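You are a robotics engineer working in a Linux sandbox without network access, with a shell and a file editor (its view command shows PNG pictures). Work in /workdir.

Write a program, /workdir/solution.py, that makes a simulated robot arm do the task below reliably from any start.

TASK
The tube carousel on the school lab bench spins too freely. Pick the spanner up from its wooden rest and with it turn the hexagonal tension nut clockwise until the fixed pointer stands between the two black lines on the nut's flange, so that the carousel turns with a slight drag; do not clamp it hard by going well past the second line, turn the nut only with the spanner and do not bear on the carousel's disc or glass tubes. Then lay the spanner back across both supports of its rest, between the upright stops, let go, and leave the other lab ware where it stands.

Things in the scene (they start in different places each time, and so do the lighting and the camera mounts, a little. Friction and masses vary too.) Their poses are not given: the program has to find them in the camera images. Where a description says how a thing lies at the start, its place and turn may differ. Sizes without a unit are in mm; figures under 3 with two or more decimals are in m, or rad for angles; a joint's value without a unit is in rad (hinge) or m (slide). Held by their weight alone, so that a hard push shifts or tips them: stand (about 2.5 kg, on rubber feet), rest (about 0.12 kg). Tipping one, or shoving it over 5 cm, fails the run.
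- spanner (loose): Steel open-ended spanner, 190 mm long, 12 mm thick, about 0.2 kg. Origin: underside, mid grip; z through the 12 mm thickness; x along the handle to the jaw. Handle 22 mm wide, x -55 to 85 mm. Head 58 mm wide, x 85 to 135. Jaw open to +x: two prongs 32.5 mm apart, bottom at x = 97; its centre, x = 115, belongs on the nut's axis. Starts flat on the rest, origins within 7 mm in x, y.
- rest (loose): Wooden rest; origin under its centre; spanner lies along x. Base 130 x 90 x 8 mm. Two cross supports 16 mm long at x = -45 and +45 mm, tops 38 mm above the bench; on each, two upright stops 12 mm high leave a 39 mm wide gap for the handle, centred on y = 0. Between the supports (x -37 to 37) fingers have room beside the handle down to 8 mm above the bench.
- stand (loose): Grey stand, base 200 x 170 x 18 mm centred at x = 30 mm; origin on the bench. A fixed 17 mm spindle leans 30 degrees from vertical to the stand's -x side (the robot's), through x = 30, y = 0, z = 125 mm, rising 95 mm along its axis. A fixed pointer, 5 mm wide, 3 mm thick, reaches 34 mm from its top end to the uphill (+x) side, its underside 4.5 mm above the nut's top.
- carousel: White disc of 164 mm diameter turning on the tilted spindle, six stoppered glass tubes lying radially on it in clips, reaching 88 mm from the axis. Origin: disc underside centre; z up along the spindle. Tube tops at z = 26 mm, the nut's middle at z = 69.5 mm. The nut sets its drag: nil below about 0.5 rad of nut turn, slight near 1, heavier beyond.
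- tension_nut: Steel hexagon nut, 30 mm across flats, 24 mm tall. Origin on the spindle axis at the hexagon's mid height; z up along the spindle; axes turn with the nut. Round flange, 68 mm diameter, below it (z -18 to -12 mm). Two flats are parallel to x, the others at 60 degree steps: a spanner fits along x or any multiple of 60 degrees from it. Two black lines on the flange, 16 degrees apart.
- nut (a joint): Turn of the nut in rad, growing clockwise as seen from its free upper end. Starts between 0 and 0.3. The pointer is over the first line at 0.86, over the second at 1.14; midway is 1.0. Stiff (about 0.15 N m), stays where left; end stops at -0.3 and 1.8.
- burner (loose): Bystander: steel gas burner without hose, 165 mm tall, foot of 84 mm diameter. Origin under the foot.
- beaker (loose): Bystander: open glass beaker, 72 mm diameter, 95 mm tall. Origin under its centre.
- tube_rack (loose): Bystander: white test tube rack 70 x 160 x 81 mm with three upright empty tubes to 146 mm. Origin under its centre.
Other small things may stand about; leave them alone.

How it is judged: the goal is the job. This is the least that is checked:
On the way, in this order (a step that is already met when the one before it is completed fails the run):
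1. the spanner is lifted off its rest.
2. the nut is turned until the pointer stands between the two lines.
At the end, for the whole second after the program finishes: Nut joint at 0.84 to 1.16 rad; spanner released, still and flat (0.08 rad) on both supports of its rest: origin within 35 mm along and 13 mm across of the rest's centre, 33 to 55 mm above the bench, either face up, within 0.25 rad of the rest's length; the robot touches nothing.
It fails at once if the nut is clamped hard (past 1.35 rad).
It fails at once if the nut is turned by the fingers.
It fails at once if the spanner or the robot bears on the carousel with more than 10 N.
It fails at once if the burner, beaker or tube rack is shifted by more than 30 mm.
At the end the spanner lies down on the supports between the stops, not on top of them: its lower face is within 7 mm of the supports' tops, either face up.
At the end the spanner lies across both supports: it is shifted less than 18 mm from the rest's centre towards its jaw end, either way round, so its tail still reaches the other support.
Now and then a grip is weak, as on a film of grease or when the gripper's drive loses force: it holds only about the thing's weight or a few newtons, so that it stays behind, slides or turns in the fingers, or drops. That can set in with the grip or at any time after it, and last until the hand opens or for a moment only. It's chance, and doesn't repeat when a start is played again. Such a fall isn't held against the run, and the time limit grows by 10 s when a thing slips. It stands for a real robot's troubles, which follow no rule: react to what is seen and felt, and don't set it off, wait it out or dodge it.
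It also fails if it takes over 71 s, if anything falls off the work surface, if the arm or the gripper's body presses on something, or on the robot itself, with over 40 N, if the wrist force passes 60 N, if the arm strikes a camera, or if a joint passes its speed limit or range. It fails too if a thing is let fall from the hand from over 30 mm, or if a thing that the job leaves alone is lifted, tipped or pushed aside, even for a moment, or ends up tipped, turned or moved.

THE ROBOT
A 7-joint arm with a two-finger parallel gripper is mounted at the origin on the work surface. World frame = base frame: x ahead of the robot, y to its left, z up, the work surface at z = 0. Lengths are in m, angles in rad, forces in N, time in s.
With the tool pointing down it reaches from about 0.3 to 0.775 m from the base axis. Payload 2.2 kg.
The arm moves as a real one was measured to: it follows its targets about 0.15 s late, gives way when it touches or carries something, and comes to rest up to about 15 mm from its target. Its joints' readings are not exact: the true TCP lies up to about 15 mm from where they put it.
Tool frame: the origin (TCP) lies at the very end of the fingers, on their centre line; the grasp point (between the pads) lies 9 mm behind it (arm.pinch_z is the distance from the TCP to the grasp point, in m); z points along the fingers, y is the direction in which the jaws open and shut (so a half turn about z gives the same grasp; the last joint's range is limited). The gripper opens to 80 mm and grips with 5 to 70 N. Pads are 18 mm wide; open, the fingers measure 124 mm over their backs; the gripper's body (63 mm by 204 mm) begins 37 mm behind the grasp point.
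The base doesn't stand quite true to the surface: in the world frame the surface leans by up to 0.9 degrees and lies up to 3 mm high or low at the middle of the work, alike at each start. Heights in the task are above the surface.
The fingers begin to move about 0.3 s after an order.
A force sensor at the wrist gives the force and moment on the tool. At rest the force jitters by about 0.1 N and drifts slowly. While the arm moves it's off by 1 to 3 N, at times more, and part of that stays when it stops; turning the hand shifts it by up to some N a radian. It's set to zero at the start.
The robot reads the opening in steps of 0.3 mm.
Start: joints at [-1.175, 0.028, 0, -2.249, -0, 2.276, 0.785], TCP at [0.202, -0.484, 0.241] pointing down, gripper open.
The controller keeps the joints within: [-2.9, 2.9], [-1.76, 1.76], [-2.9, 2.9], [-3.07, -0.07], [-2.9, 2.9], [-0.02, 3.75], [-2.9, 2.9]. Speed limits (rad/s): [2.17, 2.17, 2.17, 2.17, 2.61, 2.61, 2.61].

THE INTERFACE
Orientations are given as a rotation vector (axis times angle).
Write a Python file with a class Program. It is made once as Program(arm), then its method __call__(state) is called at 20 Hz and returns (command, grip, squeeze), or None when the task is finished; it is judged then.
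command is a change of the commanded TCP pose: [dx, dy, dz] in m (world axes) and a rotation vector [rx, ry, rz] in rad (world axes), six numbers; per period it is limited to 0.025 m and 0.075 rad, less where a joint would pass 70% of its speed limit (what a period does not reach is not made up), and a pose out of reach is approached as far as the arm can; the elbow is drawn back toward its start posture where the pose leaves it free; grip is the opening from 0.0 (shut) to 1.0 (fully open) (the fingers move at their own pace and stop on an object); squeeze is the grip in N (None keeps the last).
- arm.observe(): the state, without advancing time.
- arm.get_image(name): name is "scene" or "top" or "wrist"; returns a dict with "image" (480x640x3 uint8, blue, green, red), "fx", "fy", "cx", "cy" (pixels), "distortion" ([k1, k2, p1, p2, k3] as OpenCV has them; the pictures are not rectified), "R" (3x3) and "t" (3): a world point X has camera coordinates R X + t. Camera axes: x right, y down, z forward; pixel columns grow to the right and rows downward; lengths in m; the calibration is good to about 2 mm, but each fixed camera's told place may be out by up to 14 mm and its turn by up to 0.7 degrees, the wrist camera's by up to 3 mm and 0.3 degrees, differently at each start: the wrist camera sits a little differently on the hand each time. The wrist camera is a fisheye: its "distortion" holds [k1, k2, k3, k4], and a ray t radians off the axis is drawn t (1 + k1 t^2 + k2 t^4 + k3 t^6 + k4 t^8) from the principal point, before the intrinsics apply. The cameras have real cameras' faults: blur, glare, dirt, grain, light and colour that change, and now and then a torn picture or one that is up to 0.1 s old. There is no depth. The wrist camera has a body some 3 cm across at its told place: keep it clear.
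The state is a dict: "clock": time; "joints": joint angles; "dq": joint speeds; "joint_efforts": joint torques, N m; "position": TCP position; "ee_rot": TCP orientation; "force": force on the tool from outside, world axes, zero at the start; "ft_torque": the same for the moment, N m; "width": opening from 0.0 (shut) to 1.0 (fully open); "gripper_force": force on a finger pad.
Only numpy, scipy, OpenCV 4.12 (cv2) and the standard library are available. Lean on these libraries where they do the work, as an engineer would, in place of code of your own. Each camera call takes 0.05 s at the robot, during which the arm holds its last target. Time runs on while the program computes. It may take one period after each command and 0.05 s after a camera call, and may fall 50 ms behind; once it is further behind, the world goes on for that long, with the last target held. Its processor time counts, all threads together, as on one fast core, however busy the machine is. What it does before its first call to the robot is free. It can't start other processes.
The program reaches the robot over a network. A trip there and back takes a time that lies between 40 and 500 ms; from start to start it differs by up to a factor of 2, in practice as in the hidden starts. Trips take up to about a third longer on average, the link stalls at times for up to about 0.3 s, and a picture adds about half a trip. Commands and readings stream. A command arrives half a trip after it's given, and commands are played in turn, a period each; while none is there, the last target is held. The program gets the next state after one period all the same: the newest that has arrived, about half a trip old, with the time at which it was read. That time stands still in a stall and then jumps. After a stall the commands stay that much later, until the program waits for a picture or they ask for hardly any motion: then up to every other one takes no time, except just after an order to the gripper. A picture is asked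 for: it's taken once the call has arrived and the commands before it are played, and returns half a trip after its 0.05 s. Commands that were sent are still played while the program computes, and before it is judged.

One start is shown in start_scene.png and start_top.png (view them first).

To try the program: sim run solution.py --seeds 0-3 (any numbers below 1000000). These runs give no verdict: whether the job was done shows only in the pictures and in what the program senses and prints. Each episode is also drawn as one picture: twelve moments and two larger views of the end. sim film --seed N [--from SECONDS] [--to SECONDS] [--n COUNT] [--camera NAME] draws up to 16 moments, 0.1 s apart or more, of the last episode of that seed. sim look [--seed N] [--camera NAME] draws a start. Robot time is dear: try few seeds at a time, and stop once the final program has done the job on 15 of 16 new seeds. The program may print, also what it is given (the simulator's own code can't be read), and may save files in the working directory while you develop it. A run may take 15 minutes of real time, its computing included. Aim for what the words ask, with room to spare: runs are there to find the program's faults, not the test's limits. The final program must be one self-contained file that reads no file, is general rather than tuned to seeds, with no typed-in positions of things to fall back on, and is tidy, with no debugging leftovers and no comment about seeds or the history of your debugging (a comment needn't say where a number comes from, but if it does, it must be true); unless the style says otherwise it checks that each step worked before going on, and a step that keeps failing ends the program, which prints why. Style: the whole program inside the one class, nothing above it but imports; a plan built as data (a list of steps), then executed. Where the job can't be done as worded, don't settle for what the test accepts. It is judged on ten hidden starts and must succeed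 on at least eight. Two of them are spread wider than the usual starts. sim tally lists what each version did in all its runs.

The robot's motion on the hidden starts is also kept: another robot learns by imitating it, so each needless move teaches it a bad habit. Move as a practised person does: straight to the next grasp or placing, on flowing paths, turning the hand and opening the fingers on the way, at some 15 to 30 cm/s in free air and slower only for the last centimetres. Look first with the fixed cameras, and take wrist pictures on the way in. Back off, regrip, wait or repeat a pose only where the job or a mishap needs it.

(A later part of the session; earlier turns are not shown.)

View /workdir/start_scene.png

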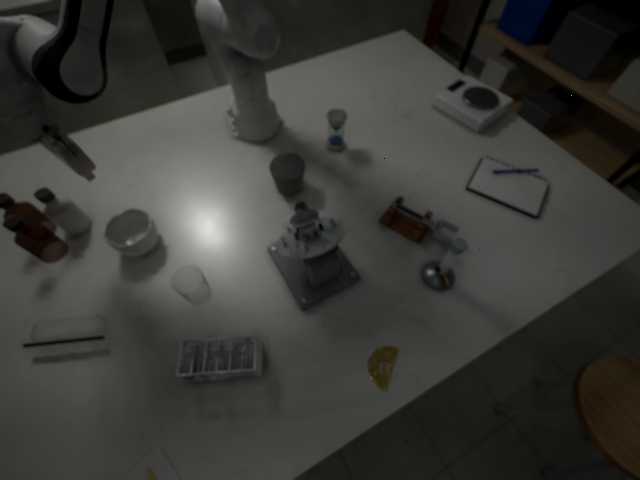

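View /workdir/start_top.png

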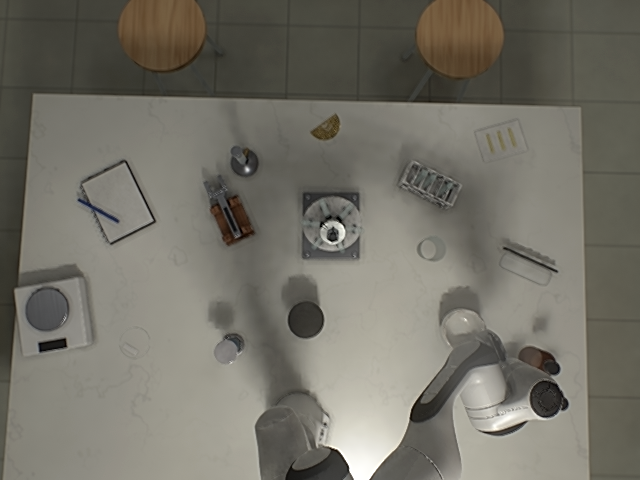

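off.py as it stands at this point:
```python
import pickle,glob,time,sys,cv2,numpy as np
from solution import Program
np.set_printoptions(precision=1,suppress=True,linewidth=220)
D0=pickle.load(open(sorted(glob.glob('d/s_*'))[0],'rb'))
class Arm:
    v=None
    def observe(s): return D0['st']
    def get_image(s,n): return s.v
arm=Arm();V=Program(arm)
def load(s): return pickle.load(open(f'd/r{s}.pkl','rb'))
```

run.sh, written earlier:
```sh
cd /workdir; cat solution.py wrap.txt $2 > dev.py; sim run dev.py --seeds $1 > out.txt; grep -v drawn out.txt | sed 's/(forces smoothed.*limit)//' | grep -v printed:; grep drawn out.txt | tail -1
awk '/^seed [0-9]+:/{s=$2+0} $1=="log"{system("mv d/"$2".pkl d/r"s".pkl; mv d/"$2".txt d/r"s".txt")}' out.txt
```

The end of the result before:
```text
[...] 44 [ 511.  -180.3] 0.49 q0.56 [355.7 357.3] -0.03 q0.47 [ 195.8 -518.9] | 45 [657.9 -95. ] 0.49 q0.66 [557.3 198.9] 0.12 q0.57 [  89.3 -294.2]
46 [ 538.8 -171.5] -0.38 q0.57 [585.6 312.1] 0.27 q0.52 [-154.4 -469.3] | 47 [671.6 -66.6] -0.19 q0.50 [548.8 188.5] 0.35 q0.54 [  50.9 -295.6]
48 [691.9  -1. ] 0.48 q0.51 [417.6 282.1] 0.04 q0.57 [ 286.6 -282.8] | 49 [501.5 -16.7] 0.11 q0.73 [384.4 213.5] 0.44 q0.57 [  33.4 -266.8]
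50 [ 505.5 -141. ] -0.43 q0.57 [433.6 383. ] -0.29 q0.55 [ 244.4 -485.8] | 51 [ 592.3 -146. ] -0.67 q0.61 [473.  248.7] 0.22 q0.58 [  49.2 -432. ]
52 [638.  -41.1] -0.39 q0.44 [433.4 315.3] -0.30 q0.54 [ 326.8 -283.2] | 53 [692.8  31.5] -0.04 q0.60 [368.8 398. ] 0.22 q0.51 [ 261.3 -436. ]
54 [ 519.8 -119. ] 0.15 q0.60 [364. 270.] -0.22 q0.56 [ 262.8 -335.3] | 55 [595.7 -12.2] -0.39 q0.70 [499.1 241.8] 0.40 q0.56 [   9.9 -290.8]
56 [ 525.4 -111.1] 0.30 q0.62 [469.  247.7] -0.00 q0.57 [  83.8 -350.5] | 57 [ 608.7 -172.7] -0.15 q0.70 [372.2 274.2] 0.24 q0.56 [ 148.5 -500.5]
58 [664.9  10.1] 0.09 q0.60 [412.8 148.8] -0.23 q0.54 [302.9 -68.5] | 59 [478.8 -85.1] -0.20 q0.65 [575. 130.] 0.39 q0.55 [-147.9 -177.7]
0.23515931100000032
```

```bash
cd /workdir; bash run.sh 0-2; cat d/r0.txt d/r1.txt d/r2.txt
cat > show.py <<'E'
from off import *
O=[]
for s in sys.argv[1:]:
  s,*sel=s.split(':');P=[p for p in load(s)['P'] if p['cam']=='wrist' and p['step']!='survey']
  if sel: P=[p for p in P if float(sel[0])<=p['t']<=float(sel[1])]
  for p in P:
    v=p['v'];im=v['image'];k=1.25;im=np.clip(im*(230/np.percentile(im[:300,200:440],97)),0,255).astype(np.uint8)
    im=cv2.resize(im[0:390,110:490],None,fx=k,fy=k,interpolation=cv2.INTER_CUBIC)
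    for n,T,e in p['fits']:
        for q in V.outline(v,T,e)[0]: cv2.circle(im,tuple(np.round((q+.5-(110,0))*k-.5).astype(int).tolist()),1,dict(rest=(255,255,0),span=(0,255,0),stand=(0,0,255))[n],-1)
    cv2.putText(im,'%s %s %.1f'%(s,p['step'],p['t']),(5,478),0,.6,(0,255,255),2);O.append(im)
O=O[:16]
while len(O)%4:O.append(O[0]*0)
cv2.imwrite('m.png',np.vstack([np.hstack(O[i:i+4]) for i in range(0,len(O),4)]))
E
python3 show.py 0
```

View /workdir/m.png

```text
seed 0: ran (24.21 s, 0.2 s of it while the program computed)
  peaks : {'wrist_N': 13.21, 'joint_speed': 0.61}
    Step 'turn': the nut stands at 0.92 rad; going on from 'turn'.
    Done: the nut stands at 0.94 rad and the spanner is back on its rest.
    log 34734602 flats 3 final [ 1.8 -1.4  2.1] [-0.  -0.1 -0.2]
seed 1: ran (24.73 s, 0.22 s of it while the program computed)
  peaks : {'wrist_N': 23.12, 'joint_speed': 0.6}
    Done: the nut stands at 0.96 rad and the spanner is back on its rest.
    log 35052669 flats 1 final [ 1.4 -0.2  1.6] [ 0.  -0.1  0.3]
seed 2: ran (25.56 s, 0.23 s of it while the program computed)
  peaks : {'wrist_N': 12.7, 'joint_speed': 0.68}
    Done: the nut stands at 0.98 rad and the spanner is back on its rest.
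    log 34397975 flats 3 final [-1.9  7.3 -0.2] [-0.  -0.  -1.5]
3 run
seed 2 drawn, picture: /workdir/pics/film_9_2.png
 0.00 == survey
 0.54 == reach
 3.73    rest [-11.1  -9.4   6.2] [-0.1 -0.1 -0.7] q0.76
 3.73    span [2.1 3.9 2.2] [-0.  -0.2 -1.8] q0.62
 3.73 == grasp
 4.44    rest [0.8 1.1 0.5] [ 0.  -0.  -0.4] q0.71
 4.44    span [0.  1.4 0.8] [-0.1  0.2 -0. ] q0.55
 5.21    flats 0 16.86 clutter 0.00
 5.27    flats 1 4.16 clutter 0.00
 5.31    flats 2 3.51 clutter 0.00
 5.37    flats 3 3.25 clutter 0.00
 6.27 == lift
 6.72    span [ 0.9 -1.4 -0.4] [-0.2  0.2 -0.2] q0.40
 6.72 == carry to nut
 9.45    span [-2.2  0.5 -2.6] [-0.1  0.4 -0.3] q0.42
 9.45    NUT [3.2 3.1 6.1] [ 0.1 -0.6 -1.7] q0.58 turn 0.149 injaw [ 10.7 -15.1 -70.2] 0.134
 9.45 == line up
 9.94    span [-2.7  1.1 -2.9] [-0.3  0.7 -0.6] q0.54
 9.94    NUT [-0.2  0.7 -0.1] [-0.2 -0.  -0.5] q0.66 turn 0.139 injaw [ 19.7 -14.7 -52.8] 0.092
10.61 == slide on
11.21    span [-0.9 -0.  -0.1] [-0.   0.1  0.9] q0.60
11.21    NUT [0.1 1.2 0.6] [-0.2  0.1  3.1] q0.57 turn 0.186 injaw [40.1  0.7  5.2] 0.169
12.93    span [-0.1  0.1 -0.1] [ 0.   0.1 -0.1] q0.56
12.93    NUT [ 0.1 -0.9  0.4] [ 0.6 -0.1 -1.5] q0.60 turn 0.176 injaw [0.7 1.3 0.5] 0.162
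12.93 == turn
15.05    span [-0.9 -0.4  1. ] [ 0.1 -0.3  0.9] q0.53
15.05    NUT [-0.9 -1.3 -0.8] [-0.1  0.2  0.2] q0.56 turn 0.922 injaw [10.5  0.7  3. ] 1.162
15.05 !! the nut stands at 0.92 rad
15.05 == turn
15.32    span [ 1.7 -0.1  0.4] [0.  0.2 0.2] q0.61
15.32    NUT [ 0.  -0.1  0.1] [0.1 0.  0.2] q0.56 turn 0.948 injaw [8.8 0.5 2.8] 1.179
15.32 == slide off
17.13    span [0.4 0.1 0. ] [ 0.   0.3 -0.6] q0.65
17.13    NUT [ 0.4 -0.9  1. ] [0.1 0.3 0.5] q0.55 turn 0.938 injaw [ 65.9  15.2 -34.8] 0.975
17.13 == carry to rest
19.82    span [-0.6  0.  -0.5] [0.  0.7 0. ] q0.67
19.82    rest [0.6 0.6 0.8] [-0.   0.   0.1] q0.86
19.82 == lay down
21.09 == let go
22.54    rest [-0.3  0.8 -0.5] [-0.  -0.   0.3] q0.78
22.54    span [ 2.1 -3.3  1.2] [-0.  -0.1  0.6] q0.68
 0.00 == survey
 0.53 == reach
 3.58    rest [ 11.5 -25.9   6.1] [-0.  -0.1 -1.2] q0.77
 3.58    span [ 1.7 -3.7  0.4] [-0.1 -0.2  0.2] q0.69
 3.58 == grasp
 4.34    rest [-0.8  1.8 -1.3] [ 0.1  0.  -0.2] q0.71
 4.34    span [-2.3  2.7 -0.3] [ 0.  -0.   0.3] q0.54
 5.08    flats 0 6.40 clutter 0.70
 5.13    flats 1 4.87 clutter 0.40
 5.19    flats 2 5.11 clutter 0.40
 5.23    flats 3 36.06 clutter 0.00
 6.13 == lift
 6.58    span [-2.8  2.9 -1.7] [ 0.1  0.8 -0.3] q0.70
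 6.58 == carry to nut
 9.24    span [0.2 0.  0.7] [-0.1  0.3  0.1] q0.64
 9.24    NUT [-1.7 -0.2  4.4] [-0.7 -0.  -0.6] q0.53 turn 0.280 injaw [ 19.8  -4.5 -67.4] 0.129
 9.24 == line up
 9.85    span [-0.1 -0.2  0.9] [-0.2  0.4  0.1] q0.67
 9.85    NUT [ 0.1  0.1 -0.7] [-0.  -0.3  0. ] q0.55 turn 0.007 injaw [ 23.5  -4.4 -49.1] 0.187
10.94 == slide on
11.54    span [-2.1 -0.8  3.2] [ 0.  -0.5  0.1] q0.65
11.54    NUT [1.4 0.2 1.5] [-0.1  0.1 -0.5] q0.54 turn 0.232 injaw [42.2  1.2 -0.2] -0.013
14.59    span [ 2.4  0.3 -1.7] [-0.  -0.2  0.5] q0.62
14.59    NUT [-0.6  0.8  0.2] [-0.3  0.2 -1.4] q0.54 turn 0.274 injaw [ 6.1 -0.4 -0.1] 0.208
14.59 == turn
16.65    span [-1.4 -0.5  0.8] [ 0.  -0.2  0.1] q0.59
16.65    NUT [ 2.3  2.  -1.1] [ 0.1 -0.4  0.7] q0.56 turn 0.947 injaw [12.8 -0.2 -2. ] 1.185
16.65 == slide off
18.42    span [ 1.5  0.4 -1.2] [ 0.  -0.1 -0.1] q0.59
18.42    NUT [-1.3  0.4  1.3] [ 0.3 -0.1  0.5] q0.57 turn 0.961 injaw [ 34.6  12.4 -42.1] 0.960
18.42 == carry to rest
20.69    span [-0.1 -0.1  0.8] [ 0.3 -0.1 -0.5] q0.68
20.69    rest [ 0.9 -1.5 -4.5] [-0.1  0.  -0. ] q0.78
20.69 == lay down
21.81 == let go
23.25    rest [-0.2  2.1  4.6] [ 0.  -0.  -0.8] q0.74
23.25    span [ 3.   0.4 -2.5] [ 0.  -0.1 -0.1] q0.67
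 0.00 == survey
 0.68 == reach
 4.08    rest [ -8.4 -14.8   7.6] [-0.  -0.1 -1.6] q0.62
 4.08    span [-4.   1.4 -2.7] [-0.  -0.1 -1.8] q0.57
 4.08 == grasp
 4.80    rest [-0.7  1.7 -0.3] [-0.  -0.1 -0.6] q0.59
 4.80    span [0.3 2.5 2.8] [ 0.  -0.3  0.2] q0.57
 5.58    flats 0 22.86 clutter 0.69
 5.62    flats 1 12.35 clutter 0.06
 5.67    flats 2 4.22 clutter 0.00
 5.72    flats 3 3.54 clutter 0.00
 6.63 == lift
 7.08    span [-4.2 -0.1 -1.1] [ 0.1 -0.2  0.8] q0.54
 7.08 == carry to nut
10.42    span [-0.   0.   0.1] [ 0.  -0.1  0.1] q0.69
10.42    NUT [-0.1  3.4  0.6] [-0.2  0.2 -1.6] q0.56 turn 0.102 injaw [ 11.5 -16.8 -81. ] 0.106
10.42 == line up
11.02    span [-0.4  0.2 -0.5] [ 0.2 -0.2 -0.1] q0.68
11.02    NUT [-0.   1.1 -0.2] [-0.2  0.  -0.6] q0.60 turn 0.094 injaw [ 14.9 -14.6 -57.9] 0.027
11.67 == slide on
12.27    span [ 1.4 -0.8  1.8] [ 0.1 -0.6  0.1] q0.62
12.27    NUT [1.1 0.9 5.2] [-0.6 -0.4  1.1] q0.49 turn 0.112 injaw [37.2  2.7  6.8] 0.106
14.06    span [-0.8  0.5 -1.3] [ 0.  -0.2 -0.3] q0.64
14.06    NUT [-0.5  0.1 -0.1] [ 0.1 -0.6 -2.1] q0.54 turn 0.064 injaw [2.7 0.7 2.2] 0.081
14.06 == turn
16.35    span [-0.3  0.3 -0.4] [ 0.1 -0.3  0.3] q0.55
16.35    NUT [-0.8 -2.5  0.2] [ 0.4 -0.1  0.9] q0.56 turn 0.947 injaw [7.5 0.2 7. ] 1.198
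16.35 == slide off
18.18    span [ 0.3 -0.5  0.5] [-0.  -0.2 -0.2] q0.67
18.18    NUT [ 1.   0.5 -0.5] [-0.4  0.9  0.2] q0.55 turn 0.975 injaw [ 77.9   8.6 -35.5] 0.928
18.18 == carry to rest
21.37    span [-0.1  0.4 -1.1] [ 0.2 -0.  -0.3] q0.61
21.37    rest [-0.7  0.3  0.3] [ 0.  -0.   0.1] q0.71
21.37 == lay down
22.57 == let go
24.02    rest [ 1.1 -0.1 -0.1] [ 0.  -0.1 -0.1] q0.66
24.02    span [ 3.4 -2.8 -8.7] [-0.  -0.1  1.8] q0.58
```

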